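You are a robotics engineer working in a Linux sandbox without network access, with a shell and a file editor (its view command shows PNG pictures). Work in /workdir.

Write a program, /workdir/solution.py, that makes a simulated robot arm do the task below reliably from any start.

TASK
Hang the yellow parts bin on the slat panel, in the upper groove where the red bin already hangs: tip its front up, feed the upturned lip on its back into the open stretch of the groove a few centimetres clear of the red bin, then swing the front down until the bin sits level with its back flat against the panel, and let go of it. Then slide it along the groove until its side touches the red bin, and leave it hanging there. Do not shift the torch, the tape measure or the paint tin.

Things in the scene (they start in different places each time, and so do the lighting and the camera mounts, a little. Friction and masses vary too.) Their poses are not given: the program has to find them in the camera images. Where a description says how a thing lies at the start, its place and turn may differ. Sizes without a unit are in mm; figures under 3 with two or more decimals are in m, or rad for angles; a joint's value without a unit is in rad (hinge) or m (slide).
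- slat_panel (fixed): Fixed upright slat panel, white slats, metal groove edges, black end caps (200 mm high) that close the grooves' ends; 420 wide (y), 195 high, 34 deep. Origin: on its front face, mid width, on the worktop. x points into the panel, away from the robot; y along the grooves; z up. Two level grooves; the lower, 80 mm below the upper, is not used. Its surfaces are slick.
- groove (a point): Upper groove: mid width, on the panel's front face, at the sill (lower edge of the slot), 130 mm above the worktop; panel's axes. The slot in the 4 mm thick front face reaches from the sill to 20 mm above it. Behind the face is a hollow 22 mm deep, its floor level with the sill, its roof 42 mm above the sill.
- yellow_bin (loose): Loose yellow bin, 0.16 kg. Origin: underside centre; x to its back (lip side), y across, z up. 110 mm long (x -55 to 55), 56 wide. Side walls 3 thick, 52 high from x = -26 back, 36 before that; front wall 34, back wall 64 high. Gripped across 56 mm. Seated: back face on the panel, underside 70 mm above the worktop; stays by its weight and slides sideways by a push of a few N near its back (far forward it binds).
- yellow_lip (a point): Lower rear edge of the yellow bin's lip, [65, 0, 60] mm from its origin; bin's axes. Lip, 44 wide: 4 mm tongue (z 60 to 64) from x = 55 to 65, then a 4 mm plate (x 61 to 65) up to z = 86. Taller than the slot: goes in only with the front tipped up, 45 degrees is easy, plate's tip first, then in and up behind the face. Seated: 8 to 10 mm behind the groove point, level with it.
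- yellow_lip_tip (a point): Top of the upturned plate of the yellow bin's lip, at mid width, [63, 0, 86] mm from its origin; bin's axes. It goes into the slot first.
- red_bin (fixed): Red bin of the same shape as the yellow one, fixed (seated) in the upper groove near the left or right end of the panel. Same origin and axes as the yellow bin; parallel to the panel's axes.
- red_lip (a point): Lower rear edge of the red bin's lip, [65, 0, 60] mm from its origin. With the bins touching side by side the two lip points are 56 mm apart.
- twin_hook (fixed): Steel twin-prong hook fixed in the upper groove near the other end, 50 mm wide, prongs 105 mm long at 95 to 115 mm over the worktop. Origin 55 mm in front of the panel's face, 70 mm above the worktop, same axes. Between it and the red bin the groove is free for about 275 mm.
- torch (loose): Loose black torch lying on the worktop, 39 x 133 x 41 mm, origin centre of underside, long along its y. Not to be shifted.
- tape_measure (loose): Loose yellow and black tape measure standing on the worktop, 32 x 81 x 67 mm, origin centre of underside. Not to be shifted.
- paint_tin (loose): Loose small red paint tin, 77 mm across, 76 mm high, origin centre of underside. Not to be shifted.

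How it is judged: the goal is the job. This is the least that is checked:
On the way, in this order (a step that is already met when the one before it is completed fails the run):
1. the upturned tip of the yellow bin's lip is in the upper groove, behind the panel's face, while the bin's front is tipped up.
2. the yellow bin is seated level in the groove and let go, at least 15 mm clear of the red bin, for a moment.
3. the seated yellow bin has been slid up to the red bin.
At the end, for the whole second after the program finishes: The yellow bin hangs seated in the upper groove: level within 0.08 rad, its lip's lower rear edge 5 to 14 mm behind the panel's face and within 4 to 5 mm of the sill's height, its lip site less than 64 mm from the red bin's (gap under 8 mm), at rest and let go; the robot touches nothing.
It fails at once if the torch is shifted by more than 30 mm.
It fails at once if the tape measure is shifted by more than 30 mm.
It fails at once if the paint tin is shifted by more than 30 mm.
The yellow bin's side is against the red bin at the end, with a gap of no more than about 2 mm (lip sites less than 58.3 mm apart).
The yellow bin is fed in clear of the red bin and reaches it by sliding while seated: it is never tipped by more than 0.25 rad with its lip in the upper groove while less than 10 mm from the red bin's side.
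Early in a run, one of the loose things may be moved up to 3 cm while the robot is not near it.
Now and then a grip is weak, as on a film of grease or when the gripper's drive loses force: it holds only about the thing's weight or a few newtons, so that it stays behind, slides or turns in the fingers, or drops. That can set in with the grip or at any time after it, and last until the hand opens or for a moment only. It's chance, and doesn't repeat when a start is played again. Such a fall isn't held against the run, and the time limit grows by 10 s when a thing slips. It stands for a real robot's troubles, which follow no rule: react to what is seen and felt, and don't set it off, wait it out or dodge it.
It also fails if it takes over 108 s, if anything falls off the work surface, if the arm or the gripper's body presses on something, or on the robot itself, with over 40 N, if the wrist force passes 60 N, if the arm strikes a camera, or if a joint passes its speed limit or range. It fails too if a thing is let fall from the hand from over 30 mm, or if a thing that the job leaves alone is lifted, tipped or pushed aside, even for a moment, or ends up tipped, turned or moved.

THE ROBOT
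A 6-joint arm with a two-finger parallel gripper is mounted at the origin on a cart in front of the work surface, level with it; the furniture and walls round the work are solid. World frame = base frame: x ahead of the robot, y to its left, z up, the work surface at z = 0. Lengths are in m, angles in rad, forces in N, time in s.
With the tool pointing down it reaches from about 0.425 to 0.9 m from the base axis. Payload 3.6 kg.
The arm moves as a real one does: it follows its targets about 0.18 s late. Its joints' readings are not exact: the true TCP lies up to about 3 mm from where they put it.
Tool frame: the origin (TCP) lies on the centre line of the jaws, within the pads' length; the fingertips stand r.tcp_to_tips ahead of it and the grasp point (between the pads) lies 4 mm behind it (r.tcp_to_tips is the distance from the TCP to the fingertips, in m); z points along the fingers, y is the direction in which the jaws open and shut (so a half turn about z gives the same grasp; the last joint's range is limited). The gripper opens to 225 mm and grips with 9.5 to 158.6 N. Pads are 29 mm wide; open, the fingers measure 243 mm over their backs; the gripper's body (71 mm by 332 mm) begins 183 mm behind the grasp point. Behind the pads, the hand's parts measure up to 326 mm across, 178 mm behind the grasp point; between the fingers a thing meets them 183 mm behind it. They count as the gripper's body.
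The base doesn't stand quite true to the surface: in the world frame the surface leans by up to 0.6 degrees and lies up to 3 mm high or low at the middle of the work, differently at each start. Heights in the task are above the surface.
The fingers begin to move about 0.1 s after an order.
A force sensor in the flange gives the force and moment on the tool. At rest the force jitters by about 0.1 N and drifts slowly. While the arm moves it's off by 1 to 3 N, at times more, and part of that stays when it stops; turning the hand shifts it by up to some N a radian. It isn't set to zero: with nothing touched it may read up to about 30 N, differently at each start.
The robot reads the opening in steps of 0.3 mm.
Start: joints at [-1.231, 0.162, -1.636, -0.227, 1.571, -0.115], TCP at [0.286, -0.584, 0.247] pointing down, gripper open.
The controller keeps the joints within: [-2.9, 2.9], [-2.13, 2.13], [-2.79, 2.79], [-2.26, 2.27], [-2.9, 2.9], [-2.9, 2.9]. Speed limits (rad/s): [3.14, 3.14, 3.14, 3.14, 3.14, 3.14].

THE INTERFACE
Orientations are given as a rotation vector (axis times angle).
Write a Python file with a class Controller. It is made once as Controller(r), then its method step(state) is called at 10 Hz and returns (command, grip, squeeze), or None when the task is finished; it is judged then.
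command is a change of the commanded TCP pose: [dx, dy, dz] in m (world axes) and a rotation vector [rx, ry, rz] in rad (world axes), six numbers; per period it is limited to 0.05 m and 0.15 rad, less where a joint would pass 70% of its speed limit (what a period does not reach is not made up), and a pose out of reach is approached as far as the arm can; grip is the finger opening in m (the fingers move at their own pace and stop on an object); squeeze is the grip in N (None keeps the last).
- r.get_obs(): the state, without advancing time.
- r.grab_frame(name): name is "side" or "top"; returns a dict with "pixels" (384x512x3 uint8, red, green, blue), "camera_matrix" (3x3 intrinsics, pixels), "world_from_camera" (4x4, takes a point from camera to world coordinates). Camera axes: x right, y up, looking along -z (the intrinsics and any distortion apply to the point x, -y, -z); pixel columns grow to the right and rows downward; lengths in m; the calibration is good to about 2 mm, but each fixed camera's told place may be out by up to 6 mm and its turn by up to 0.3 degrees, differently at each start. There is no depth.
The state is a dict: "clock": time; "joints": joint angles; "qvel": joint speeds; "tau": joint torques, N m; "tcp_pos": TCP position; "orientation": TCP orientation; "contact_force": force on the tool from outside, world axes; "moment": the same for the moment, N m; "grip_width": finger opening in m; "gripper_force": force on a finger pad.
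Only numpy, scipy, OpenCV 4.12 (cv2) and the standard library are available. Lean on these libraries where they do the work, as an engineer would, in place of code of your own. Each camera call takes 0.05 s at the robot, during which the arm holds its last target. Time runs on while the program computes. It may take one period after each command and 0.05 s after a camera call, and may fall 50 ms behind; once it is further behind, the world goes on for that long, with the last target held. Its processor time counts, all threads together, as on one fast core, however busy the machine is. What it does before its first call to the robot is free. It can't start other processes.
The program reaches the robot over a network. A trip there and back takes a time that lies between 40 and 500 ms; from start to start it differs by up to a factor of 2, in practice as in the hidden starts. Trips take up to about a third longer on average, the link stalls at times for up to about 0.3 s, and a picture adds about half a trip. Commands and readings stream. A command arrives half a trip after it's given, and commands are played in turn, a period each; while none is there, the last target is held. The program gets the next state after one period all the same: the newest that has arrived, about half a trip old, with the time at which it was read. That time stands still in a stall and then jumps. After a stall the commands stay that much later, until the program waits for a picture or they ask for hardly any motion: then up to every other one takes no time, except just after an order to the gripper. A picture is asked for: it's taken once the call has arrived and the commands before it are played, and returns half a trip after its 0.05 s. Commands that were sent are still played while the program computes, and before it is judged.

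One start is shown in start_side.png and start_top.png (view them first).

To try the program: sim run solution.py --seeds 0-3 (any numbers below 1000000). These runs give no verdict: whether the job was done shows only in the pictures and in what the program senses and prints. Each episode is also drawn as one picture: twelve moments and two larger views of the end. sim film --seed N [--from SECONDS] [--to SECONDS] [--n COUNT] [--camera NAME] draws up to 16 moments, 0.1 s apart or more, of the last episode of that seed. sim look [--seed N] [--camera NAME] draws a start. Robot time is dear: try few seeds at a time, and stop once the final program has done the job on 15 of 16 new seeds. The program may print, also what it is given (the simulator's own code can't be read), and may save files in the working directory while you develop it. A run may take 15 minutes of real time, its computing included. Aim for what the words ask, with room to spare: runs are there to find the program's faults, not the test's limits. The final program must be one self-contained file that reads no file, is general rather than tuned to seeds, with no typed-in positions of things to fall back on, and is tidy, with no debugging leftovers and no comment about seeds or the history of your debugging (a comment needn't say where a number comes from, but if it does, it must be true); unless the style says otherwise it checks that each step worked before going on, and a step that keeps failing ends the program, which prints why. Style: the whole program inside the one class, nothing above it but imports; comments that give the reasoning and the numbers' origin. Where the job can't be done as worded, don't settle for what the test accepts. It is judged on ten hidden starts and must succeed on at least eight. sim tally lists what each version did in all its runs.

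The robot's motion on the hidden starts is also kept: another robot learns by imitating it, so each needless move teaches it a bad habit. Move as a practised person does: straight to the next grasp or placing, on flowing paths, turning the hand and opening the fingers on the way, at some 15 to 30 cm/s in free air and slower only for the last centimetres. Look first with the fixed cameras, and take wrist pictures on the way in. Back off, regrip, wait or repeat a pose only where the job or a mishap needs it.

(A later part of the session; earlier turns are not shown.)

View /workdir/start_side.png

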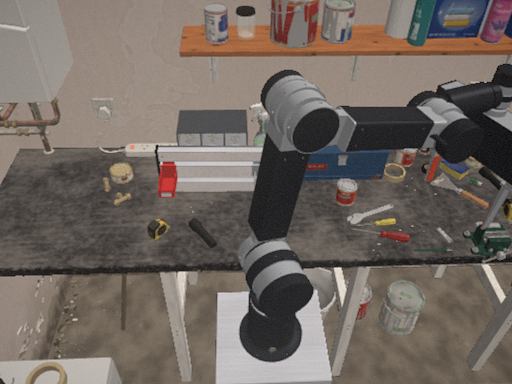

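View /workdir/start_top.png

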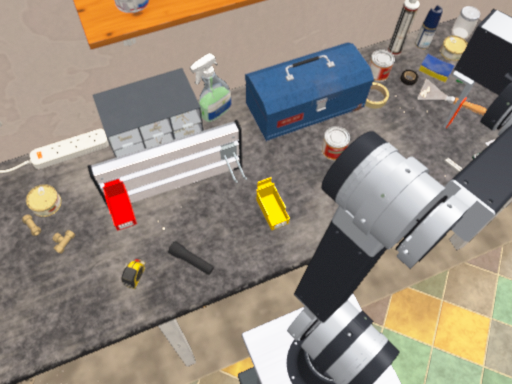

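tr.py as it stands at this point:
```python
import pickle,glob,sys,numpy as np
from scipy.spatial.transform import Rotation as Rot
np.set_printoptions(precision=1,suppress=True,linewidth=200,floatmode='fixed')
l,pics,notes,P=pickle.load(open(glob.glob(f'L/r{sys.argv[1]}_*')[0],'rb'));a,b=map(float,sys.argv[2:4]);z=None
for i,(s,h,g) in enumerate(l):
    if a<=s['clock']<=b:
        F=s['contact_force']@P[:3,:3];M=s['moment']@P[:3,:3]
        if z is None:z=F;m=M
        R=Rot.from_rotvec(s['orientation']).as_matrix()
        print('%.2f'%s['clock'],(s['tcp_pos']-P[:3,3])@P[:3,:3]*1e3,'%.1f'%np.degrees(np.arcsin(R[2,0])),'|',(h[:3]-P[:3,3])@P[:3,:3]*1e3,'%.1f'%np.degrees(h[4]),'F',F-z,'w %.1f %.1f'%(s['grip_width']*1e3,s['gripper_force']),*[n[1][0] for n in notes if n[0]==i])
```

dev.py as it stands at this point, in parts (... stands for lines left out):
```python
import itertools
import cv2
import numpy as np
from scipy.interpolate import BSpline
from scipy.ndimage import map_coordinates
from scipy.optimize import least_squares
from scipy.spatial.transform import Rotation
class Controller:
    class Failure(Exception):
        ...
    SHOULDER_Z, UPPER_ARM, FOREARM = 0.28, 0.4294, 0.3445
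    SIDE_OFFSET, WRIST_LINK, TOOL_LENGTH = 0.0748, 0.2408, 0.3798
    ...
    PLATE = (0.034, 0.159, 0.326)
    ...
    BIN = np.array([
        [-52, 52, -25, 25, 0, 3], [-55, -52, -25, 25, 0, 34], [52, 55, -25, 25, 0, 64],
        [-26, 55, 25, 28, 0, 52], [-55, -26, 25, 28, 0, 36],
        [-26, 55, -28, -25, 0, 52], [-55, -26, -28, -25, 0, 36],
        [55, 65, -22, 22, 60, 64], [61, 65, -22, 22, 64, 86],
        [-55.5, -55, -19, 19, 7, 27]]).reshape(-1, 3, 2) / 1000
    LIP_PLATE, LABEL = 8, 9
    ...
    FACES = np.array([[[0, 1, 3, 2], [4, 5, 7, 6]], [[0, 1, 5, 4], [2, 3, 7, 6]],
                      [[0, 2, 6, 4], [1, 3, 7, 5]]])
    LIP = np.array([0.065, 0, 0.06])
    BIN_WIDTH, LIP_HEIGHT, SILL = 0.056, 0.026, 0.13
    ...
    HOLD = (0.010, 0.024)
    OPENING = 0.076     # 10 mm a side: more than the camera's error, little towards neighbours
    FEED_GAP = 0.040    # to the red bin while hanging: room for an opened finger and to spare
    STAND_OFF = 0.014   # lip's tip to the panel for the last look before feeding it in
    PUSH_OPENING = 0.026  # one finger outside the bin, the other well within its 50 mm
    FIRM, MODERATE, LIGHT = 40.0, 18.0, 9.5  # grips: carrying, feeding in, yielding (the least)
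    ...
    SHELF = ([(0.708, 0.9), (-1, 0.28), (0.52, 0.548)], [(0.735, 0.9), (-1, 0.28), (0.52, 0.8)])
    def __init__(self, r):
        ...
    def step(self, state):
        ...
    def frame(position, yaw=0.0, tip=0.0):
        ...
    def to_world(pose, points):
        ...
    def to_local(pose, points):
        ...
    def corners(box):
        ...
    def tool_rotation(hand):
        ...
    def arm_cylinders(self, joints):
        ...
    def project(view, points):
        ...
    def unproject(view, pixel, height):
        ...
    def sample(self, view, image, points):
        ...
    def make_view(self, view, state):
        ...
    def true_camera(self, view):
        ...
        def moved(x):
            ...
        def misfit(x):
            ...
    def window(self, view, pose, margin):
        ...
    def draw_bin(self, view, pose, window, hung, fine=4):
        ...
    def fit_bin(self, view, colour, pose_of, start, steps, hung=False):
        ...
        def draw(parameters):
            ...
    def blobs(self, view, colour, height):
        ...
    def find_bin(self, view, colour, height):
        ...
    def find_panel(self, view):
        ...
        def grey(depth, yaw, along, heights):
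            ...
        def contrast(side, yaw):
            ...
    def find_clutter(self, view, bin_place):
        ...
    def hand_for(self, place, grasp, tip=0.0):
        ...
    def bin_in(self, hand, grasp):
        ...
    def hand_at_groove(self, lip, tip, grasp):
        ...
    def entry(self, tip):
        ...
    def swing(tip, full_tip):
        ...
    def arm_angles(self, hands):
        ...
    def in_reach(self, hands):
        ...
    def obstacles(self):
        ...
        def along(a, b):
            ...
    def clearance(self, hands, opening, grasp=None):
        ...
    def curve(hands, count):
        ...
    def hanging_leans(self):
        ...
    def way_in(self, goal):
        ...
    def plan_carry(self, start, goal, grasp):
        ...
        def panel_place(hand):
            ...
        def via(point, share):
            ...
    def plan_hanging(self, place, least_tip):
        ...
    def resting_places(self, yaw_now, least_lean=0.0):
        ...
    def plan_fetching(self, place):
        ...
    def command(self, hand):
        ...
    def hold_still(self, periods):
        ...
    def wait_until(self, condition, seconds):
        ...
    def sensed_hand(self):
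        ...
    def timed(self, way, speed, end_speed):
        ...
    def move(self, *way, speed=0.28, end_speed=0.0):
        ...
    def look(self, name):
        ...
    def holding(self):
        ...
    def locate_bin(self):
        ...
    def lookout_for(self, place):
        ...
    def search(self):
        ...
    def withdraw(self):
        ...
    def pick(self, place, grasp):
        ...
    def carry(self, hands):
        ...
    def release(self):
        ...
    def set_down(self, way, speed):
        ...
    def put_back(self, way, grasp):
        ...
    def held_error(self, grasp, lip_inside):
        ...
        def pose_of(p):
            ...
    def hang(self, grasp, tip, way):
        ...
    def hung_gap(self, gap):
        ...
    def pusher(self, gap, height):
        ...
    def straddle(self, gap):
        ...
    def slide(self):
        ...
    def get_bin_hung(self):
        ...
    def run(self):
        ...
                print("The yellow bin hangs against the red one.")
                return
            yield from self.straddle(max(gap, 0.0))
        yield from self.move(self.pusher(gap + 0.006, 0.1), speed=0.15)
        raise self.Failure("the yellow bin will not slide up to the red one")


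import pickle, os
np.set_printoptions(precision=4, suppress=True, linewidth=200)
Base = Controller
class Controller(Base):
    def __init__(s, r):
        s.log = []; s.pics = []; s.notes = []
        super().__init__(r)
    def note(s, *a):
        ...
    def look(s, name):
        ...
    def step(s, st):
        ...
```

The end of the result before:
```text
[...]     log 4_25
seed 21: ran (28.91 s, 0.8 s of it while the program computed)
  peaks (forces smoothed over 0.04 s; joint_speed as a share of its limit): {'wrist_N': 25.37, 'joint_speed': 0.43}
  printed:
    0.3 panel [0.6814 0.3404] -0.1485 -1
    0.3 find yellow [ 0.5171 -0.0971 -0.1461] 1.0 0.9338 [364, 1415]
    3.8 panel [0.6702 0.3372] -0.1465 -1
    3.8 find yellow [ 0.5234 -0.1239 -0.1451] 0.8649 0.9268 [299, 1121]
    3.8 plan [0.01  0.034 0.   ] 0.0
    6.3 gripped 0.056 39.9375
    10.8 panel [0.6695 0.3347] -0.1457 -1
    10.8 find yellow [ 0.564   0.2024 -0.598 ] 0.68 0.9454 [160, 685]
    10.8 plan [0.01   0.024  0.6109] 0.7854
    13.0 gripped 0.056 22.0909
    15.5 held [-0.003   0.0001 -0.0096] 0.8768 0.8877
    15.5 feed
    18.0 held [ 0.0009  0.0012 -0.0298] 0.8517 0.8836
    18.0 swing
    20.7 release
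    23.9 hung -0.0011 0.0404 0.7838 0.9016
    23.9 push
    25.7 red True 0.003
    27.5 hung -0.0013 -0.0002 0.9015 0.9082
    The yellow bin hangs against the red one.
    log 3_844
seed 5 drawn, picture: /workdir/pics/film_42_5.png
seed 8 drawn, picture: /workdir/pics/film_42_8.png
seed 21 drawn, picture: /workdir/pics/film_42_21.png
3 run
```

```bash
cd /workdir; python3 tr.py 4 14 25.5; cat > hv.py <<'E'
import pickle,glob,sys,numpy as np,cv2
exec(open('dev.py').read().split('import pickle, os')[0])
c=Controller(None);out=[]
for r in sys.argv[1:]:
    l,pics,notes,P=pickle.load(open(glob.glob(f'L/r{r}_*')[0],'rb'));row=[]
    for f,st,n in pics[1:]:
        u=c.project(f,st['tcp_pos']*[1,1,0]+[0,0,min(st['tcp_pos'][2],.11)]).astype(int);im=cv2.copyMakeBorder(f['pixels'][:,:,::-1],50,50,50,50,0)
        row.append(cv2.resize(im[u[1]:u[1]+100,u[0]+5:u[0]+95],None,fx=3.4,fy=3.4,interpolation=cv2.INTER_CUBIC))
    while len(row)%6:row.append(row[0]*0)
    out+=[np.hstack(row[i:i+6]) for i in range(0,len(row),6)]
cv2.imwrite('z.png',np.vstack(out))
E
python3 hv.py 2 3 4
```

View /workdir/z.png

```text
14.01 [ -88.5 -116.4   76.8] 3.5 | [ -93.7 -101.0  108.4] -12.6 F [0.0 0.0 0.0] w 56.0 39.9
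14.11 [ -90.3 -113.3   82.1] 0.1 | [-95.0 -98.8 111.8] -15.0 F [ 0.3  0.8 -3.8] w 56.0 39.9
14.20 [ -91.1 -110.2   89.7] -2.9 | [-96.0 -97.3 114.3] -16.6 F [ 0.2 -0.7  0.9] w 56.0 39.9
14.30 [ -92.4 -106.7   96.5] -6.2 | [-96.5 -96.3 115.7] -17.7 F [ 2.3  0.3 -0.7] w 56.0 39.9
14.41 [ -94.5 -103.5  102.2] -9.8 | [-96.7 -96.0 116.2] -18.0 F [ 2.8 -0.0 -1.7] w 56.0 39.9
14.50 [ -96.2 -101.2  106.3] -12.4 | [-96.7 -96.0 116.2] -18.0 F [ 2.5  0.2 -1.4] w 56.0 39.9
14.61 [-97.5 -99.6 110.1] -14.8 | [-96.7 -96.0 116.2] -18.0 F [ 2.9  0.6 -2.0] w 56.0 39.9
14.71 [-98.4 -98.8 112.6] -16.4 | [-95.4 -96.0 117.5] -18.0 F [ 2.8  0.3 -2.4] w 56.0 39.9 held feed
15.17 [-97.1 -96.6 116.5] -17.9 | [-93.5 -96.0 119.3] -18.0 F [ 2.3  0.1 -2.2] w 56.0 39.9
15.28 [-96.9 -96.5 116.6] -17.9 | [-91.6 -96.0 121.2] -18.0 F [ 2.3  0.2 -2.1] w 56.0 17.8
15.38 [-96.6 -96.4 116.8] -17.9 | [-89.7 -96.0 123.0] -18.0 F [ 1.6  0.4 -2.5] w 56.0 18.0
15.47 [-95.7 -96.2 117.7] -17.9 | [-87.7 -96.0 124.9] -18.0 F [ 1.8  0.4 -2.0] w 56.0 18.0
15.57 [-94.4 -95.9 119.1] -17.9 | [-85.8 -96.0 126.8] -18.0 F [ 2.0  0.5 -2.3] w 56.0 18.0
15.68 [-92.6 -95.6 120.9] -17.9 | [-83.9 -96.0 128.6] -18.0 F [ 2.3  0.8 -2.1] w 56.0 18.0
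15.77 [-91.2 -95.3 122.3] -17.9 | [-81.9 -96.0 130.5] -18.0 F [ 2.5 -0.6 -3.1] w 56.0 18.0
15.86 [-89.7 -95.1 123.9] -17.9 | [-80.0 -96.0 132.3] -18.0 F [ 1.9  0.4 -2.1] w 56.0 18.0
15.97 [-87.3 -95.3 126.1] -17.9 | [-78.1 -96.0 134.2] -18.0 F [ 1.8 -0.1 -2.9] w 56.0 18.0
16.07 [-85.4 -95.6 127.8] -17.9 | [-76.2 -96.0 136.0] -18.0 F [ 1.7 -0.3 -2.2] w 56.0 18.0
16.17 [-83.4 -95.7 129.6] -17.9 | [-74.2 -96.0 137.9] -18.0 F [ 2.2  0.2 -2.7] w 56.0 18.0
16.27 [-81.3 -95.8 131.7] -17.9 | [-72.3 -96.0 139.8] -18.0 F [ 1.8  0.3 -2.2] w 56.0 18.0
16.38 [-79.4 -95.8 133.5] -18.0 | [-70.4 -96.0 141.6] -18.0 F [ 2.1  0.6 -2.1] w 56.0 18.0
16.47 [-77.6 -95.8 135.2] -18.0 | [-68.5 -96.0 143.5] -18.0 F [ 1.7  1.0 -2.4] w 56.0 18.0
16.57 [-75.7 -95.8 137.1] -18.0 | [-66.5 -96.0 145.3] -18.0 F [ 1.5 -0.4 -2.2] w 56.0 18.0
16.67 [-73.8 -95.7 138.9] -18.0 | [-64.6 -96.0 147.2] -18.0 F [ 1.6  0.3 -2.3] w 56.0 18.0
16.77 [-71.9 -95.6 140.8] -18.0 | [-62.7 -96.0 149.0] -18.0 F [ 1.5  1.1 -2.0] w 56.0 18.0
16.88 [-69.7 -95.8 142.8] -18.0 | [-61.4 -96.0 150.3] -18.0 F [ 2.0  0.4 -2.4] w 56.0 18.0
16.98 [-67.8 -96.1 144.6] -17.9 | [-61.4 -96.0 150.3] -18.0 F [ 1.8  0.4 -2.1] w 56.0 18.0
17.07 [-65.8 -96.1 146.5] -17.9 | [-61.4 -96.0 150.3] -18.0 F [ 2.1  0.6 -1.7] w 56.0 18.0
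17.17 [-64.1 -96.2 148.2] -17.9 | [-61.4 -96.0 150.1] -17.8 F [ 2.1  0.8 -1.5] w 56.0 18.0 held swing
17.60 [-61.4 -96.3 150.8] -17.9 | [-61.3 -96.0 149.5] -17.3 F [ 1.7  0.3 -2.3] w 56.0 18.0
17.60 [-61.4 -96.3 150.8] -17.9 | [-61.2 -96.0 148.6] -16.5 F [ 1.7  0.3 -2.3] w 56.0 18.0
17.82 [-61.3 -96.3 150.8] -17.9 | [-61.0 -96.0 147.3] -15.4 F [ 1.8  0.5 -2.4] w 56.0 18.0
17.92 [-61.4 -96.3 150.8] -17.9 | [-60.7 -96.0 145.6] -14.0 F [ 1.8  0.1 -2.5] w 56.0 18.0
18.02 [-61.3 -96.4 150.8] -17.9 | [-60.5 -96.0 143.6] -12.3 F [ 1.8  0.4 -2.3] w 56.0 18.0
18.11 [-60.5 -96.5 150.2] -17.8 | [-60.1 -96.0 141.4] -10.4 F [ 3.8  0.6 -0.5] w 56.0 18.0
18.22 [-60.4 -97.1 148.2] -17.3 | [-59.7 -96.0 138.8] -8.3 F [ 2.6 -0.0 -2.4] w 56.0 18.0
18.32 [-60.0 -98.0 147.3] -16.2 | [-59.2 -96.0 136.1] -6.0 F [ 2.3  0.4 -1.8] w 56.0 18.0
18.42 [-59.6 -98.7 146.3] -15.1 | [-58.6 -96.0 133.1] -3.5 F [ 2.3 -0.2 -1.0] w 56.0 18.0
18.51 [-59.3 -98.8 144.8] -13.8 | [-58.0 -96.0 130.0] -0.9 F [ 1.7  0.2 -0.8] w 56.0 18.0
18.61 [-58.9 -98.8 142.9] -12.1 | [-57.3 -96.0 126.9] 1.8 F [ 2.6  0.5 -0.8] w 56.0 18.0
18.72 [-58.4 -98.8 140.4] -10.1 | [-56.5 -96.0 123.7] 4.5 F [ 2.3 -0.1 -1.1] w 56.0 18.0
18.82 [-57.9 -98.8 137.8] -7.9 | [-55.6 -96.0 120.0] 7.2 F [ 2.6  0.4 -0.9] w 56.0 18.0
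18.92 [-57.3 -98.8 134.9] -5.6 | [-54.7 -96.0 116.3] 9.9 F [ 1.8  0.8 -1.2] w 56.0 18.0
19.01 [-56.7 -98.7 132.1] -3.3 | [-53.7 -96.0 112.8] 12.5 F [1.5 0.7 0.6] w 56.0 18.0
19.12 [-55.8 -98.7 128.7] -0.5 | [-52.8 -96.0 109.4] 15.0 F [1.0 0.1 0.1] w 56.0 18.0
19.23 [-54.9 -98.7 125.1] 2.4 | [-51.8 -96.0 106.4] 17.3 F [ 1.6  0.7 -0.1] w 56.0 18.0
19.32 [-54.1 -98.6 121.9] 4.8 | [-50.8 -96.0 103.6] 19.4 F [2.0 0.1 0.2] w 56.0 18.0
19.43 [-53.0 -98.6 118.7] 7.8 | [-49.9 -96.0 101.1] 21.3 F [ 0.5  0.8 -0.8] w 56.0 9.5
19.52 [-50.9 -98.2 118.3] 10.8 | [-49.1 -96.0  99.0] 23.0 F [1.8 0.6 1.2] w 56.0 9.5
19.62 [-49.9 -98.2 115.6] 13.2 | [-48.4 -96.0  97.2] 24.4 F [-0.7  2.0  0.5] w 56.0 9.5
19.71 [-49.0 -98.2 112.7] 15.4 | [-47.8 -96.0  95.8] 25.5 F [0.4 1.8 1.4] w 56.0 9.5
19.82 [-48.1 -98.2 109.4] 17.9 | [-47.4 -96.0  94.8] 26.3 F [-0.1  0.2  0.5] w 56.0 9.5
19.92 [-47.2 -98.1 106.6] 19.9 | [-47.1 -96.0  94.2] 26.8 F [0.4 0.5 0.8] w 56.0 9.5
20.02 [-46.5 -98.2 104.2] 21.8 | [-47.0 -96.0  94.0] 27.0 F [0.8 0.4 0.1] w 56.0 9.5
20.12 [-45.8 -98.2 102.3] 23.4 | [-47.0 -96.0  94.0] 27.0 F [0.2 0.4 0.8] w 56.0 9.5
20.22 [-45.3 -98.2 100.7] 24.8 | [-47.0 -96.0  94.0] 27.0 F [ 0.1  0.7 -0.0] w 56.0 9.5 release
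20.32 [-44.8 -98.3  99.4] 25.9 | [-47.0 -96.0  94.0] 27.0 F [-0.1 -0.6  0.8] w 56.0 9.5
20.42 [-44.6 -98.3  98.7] 26.6 | [-47.0 -96.0  94.0] 27.0 F [-0.5  0.3  0.2] w 56.0 9.5
20.52 [-44.6 -98.2  97.9] 27.1 | [-47.0 -96.0  94.0] 27.0 F [-0.5  0.0  0.3] w 56.0 9.5
20.62 [-45.2 -97.7  97.0] 27.2 | [-47.0 -96.0  95.1] 26.8 F [0.3 0.2 0.4] w 56.0 9.5
20.73 [-45.6 -97.3  96.3] 27.2 | [-47.0 -96.0  97.1] 26.5 F [ 2.8 -0.0  1.2] w 56.0 9.5
20.82 [-46.1 -96.8  95.6] 27.2 | [-47.0 -96.0 100.9] 25.8 F [ 0.3 -0.1  2.0] w 62.3 0.0
20.91 [-46.5 -96.6  95.2] 27.1 | [-46.9 -96.1 106.3] 24.8 F [0.0 0.1 2.3] w 72.9 0.0
21.02 [-46.8 -96.7  94.7] 27.0 | [-46.7 -96.3 112.7] 23.6 F [-0.5  0.4  2.7] w 75.6 0.0
21.12 [-49.8 -97.5  92.5] 26.4 | [-46.5 -96.6 119.3] 22.4 F [-1.8 -0.3 -0.6] w 75.9 0.0
21.22 [-51.0 -97.8  94.1] 25.9 | [-46.1 -97.0 125.9] 21.0 F [ 0.8 -1.3  1.2] w 75.9 0.0
21.32 [-51.2 -96.6  98.0] 25.2 | [-45.6 -97.5 132.4] 19.6 F [-0.2  0.7  1.5] w 75.9 0.0
21.43 [-51.1 -96.3 103.6] 24.1 | [-44.9 -98.4 138.9] 18.1 F [-0.4  0.7  0.7] w 75.9 0.0
21.52 [-50.7 -96.3 109.5] 23.0 | [-43.8 -99.5 145.0] 16.5 F [-0.2 -0.1  1.4] w 75.9 0.0
21.61 [-50.4 -96.5 114.7] 21.9 | [ -42.3 -101.2  150.6] 14.7 F [-0.8  0.2  0.6] w 75.9 0.0
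21.70 [-49.9 -96.8 120.4] 20.7 | [ -40.1 -103.6  154.6] 12.8 F [-0.6  0.5  1.2] w 75.9 0.0
21.82 [-49.1 -97.5 127.8] 19.0 | [ -37.5 -106.5  156.0] 11.0 F [0.4 0.5 1.3] w 75.9 0.0
21.92 [-48.2 -98.4 133.9] 17.5 | [ -34.4 -110.0  154.4] 9.3 F [-0.7  0.6  1.3] w 75.9 0.0
22.02 [-46.9 -99.6 139.6] 15.8 | [ -31.7 -112.9  149.2] 7.8 F [0.9 0.6 1.6] w 69.5 0.0
22.12 [ -45.2 -101.4  144.5] 14.0 | [ -29.7 -115.2  139.7] 6.7 F [-0.3  0.3  1.0] w 57.1 0.0
22.23 [ -42.8 -104.0  148.0] 12.1 | [ -28.4 -116.5  126.4] 6.0 F [-0.3  0.5  1.7] w 42.4 0.0
22.31 [ -40.5 -106.5  150.1] 10.7 | [ -28.1 -116.9  116.2] 5.8 F [1.8 0.3 0.2] w 31.3 0.0
22.42 [ -36.6 -109.6  150.9] 9.3 | [ -28.0 -117.0  110.1] 5.7 F [1.1 1.0 3.1] w 26.6 0.0
22.52 [ -34.0 -112.4  144.8] 7.8 | [ -28.0 -117.0  108.0] 5.7 F [1.5 1.3 2.4] w 26.0 0.0
22.60 [ -32.1 -113.9  137.8] 7.0 | [ -28.0 -117.0  108.0] 5.7 F [3.1 1.7 3.0] w 26.0 0.0
22.73 [ -31.8 -116.3  123.1] 5.8 | [ -28.0 -117.0  108.0] 5.7 F [ 0.8 -0.6 -1.4] w 26.0 0.0
22.82 [ -26.9 -116.4  118.3] 6.0 | [ -28.0 -114.9  108.0] 5.7 F [ 2.8 -0.2  1.7] w 26.0 0.0 hung push
23.28 [ -27.5 -117.3  109.1] 5.8 | [ -28.0 -109.4  108.0] 5.7 F [1.7 0.3 1.5] w 26.0 0.0
23.38 [ -27.7 -117.3  108.8] 5.8 | [ -28.0 -103.7  108.0] 5.7 F [1.4 0.4 1.3] w 26.0 0.0
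23.49 [ -27.7 -117.3  108.6] 5.8 | [-28.0 -97.9 108.0] 5.7 F [1.6 0.3 1.4] w 26.0 0.0
23.59 [ -28.0 -117.1  107.9] 5.7 | [-28.0 -92.1 108.0] 5.7 F [ 1.5 -1.0  2.2] w 26.0 0.0
23.68 [ -29.2 -114.5  106.8] 5.6 | [-28.0 -86.3 108.0] 5.7 F [ 1.8 -0.6  1.7] w 26.0 0.0
23.77 [ -30.4 -109.3  105.7] 5.5 | [-28.0 -80.5 108.0] 5.7 F [ 2.0 -1.1  0.7] w 26.0 0.4
23.88 [ -29.1 -101.9  107.1] 5.7 | [-28.0 -77.0 108.0] 5.7 F [ 0.9 -1.3 -0.2] w 26.0 0.3
23.98 [-28.1 -95.1 108.2] 5.8 | [-28.0 -75.9 108.0] 5.7 F [ 0.8 -0.6  0.7] w 26.0 0.3
24.09 [-28.1 -89.0 108.4] 5.8 | [-28.0 -74.5 108.0] 5.7 F [ 0.9 -1.2  0.7] w 26.0 0.3
24.18 [-28.0 -84.4 108.4] 5.8 | [-28.0 -73.2 108.0] 5.7 F [ 0.6 -0.7  0.9] w 26.0 0.3
24.28 [-28.0 -79.7 108.5] 5.8 | [-28.0 -71.8 108.0] 5.7 F [1.6 0.0 0.8] w 26.0 0.3
24.39 [-28.0 -77.1 108.5] 5.8 | [-28.0 -70.5 108.0] 5.7 F [ 0.5 -0.4  0.4] w 26.0 0.3
24.49 [-27.9 -75.5 108.6] 5.8 | [-28.0 -69.1 108.0] 5.7 F [ 1.2 -0.6  0.7] w 26.0 0.3
24.59 [-27.9 -74.2 108.6] 5.8 | [-28.0 -68.0 108.0] 5.7 F [ 1.2 -0.7  0.2] w 26.0 0.3
24.69 [-28.0 -72.9 108.5] 5.8 | [-28.0 -68.0 108.0] 5.7 F [ 1.2 -0.9  0.2] w 26.0 0.3
24.78 [-27.9 -71.9 108.6] 5.8 | [-28.0 -68.0 108.0] 5.7 F [ 0.1 -4.1  0.4] w 26.0 1.6
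24.88 [-27.8 -71.9 108.4] 5.8 | [-28.0 -70.1 108.0] 5.7 F [-5.1 -8.5  7.4] w 26.0 4.3 red
24.99 [-27.8 -71.8 108.3] 5.8 | [-28.0 -75.9 108.0] 5.7 F [ -8.5 -12.4  11.0] w 26.0 6.3
25.08 [-27.7 -71.8 108.3] 5.8 | [-28.0 -79.7 108.0] 5.7 F [ -8.8 -13.4  10.8] w 26.0 6.8
25.17 [-27.7 -71.8 108.3] 5.8 | [-28.0 -80.3 109.3] 5.7 F [ -9.4 -13.5  11.5] w 26.0 6.8
25.28 [-27.7 -71.8 108.3] 5.8 | [-28.0 -80.5 114.7] 5.7 F [ -9.5 -13.6  11.7] w 26.0 6.8
25.39 [-27.3 -72.5 108.3] 5.8 | [-28.0 -80.8 124.2] 5.7 F [1.7 0.9 1.1] w 26.0 0.0
25.48 [-26.5 -75.0 108.1] 5.7 | [-28.0 -80.9 137.6] 5.7 F [2.9 1.7 0.6] w 26.0 0.0
```

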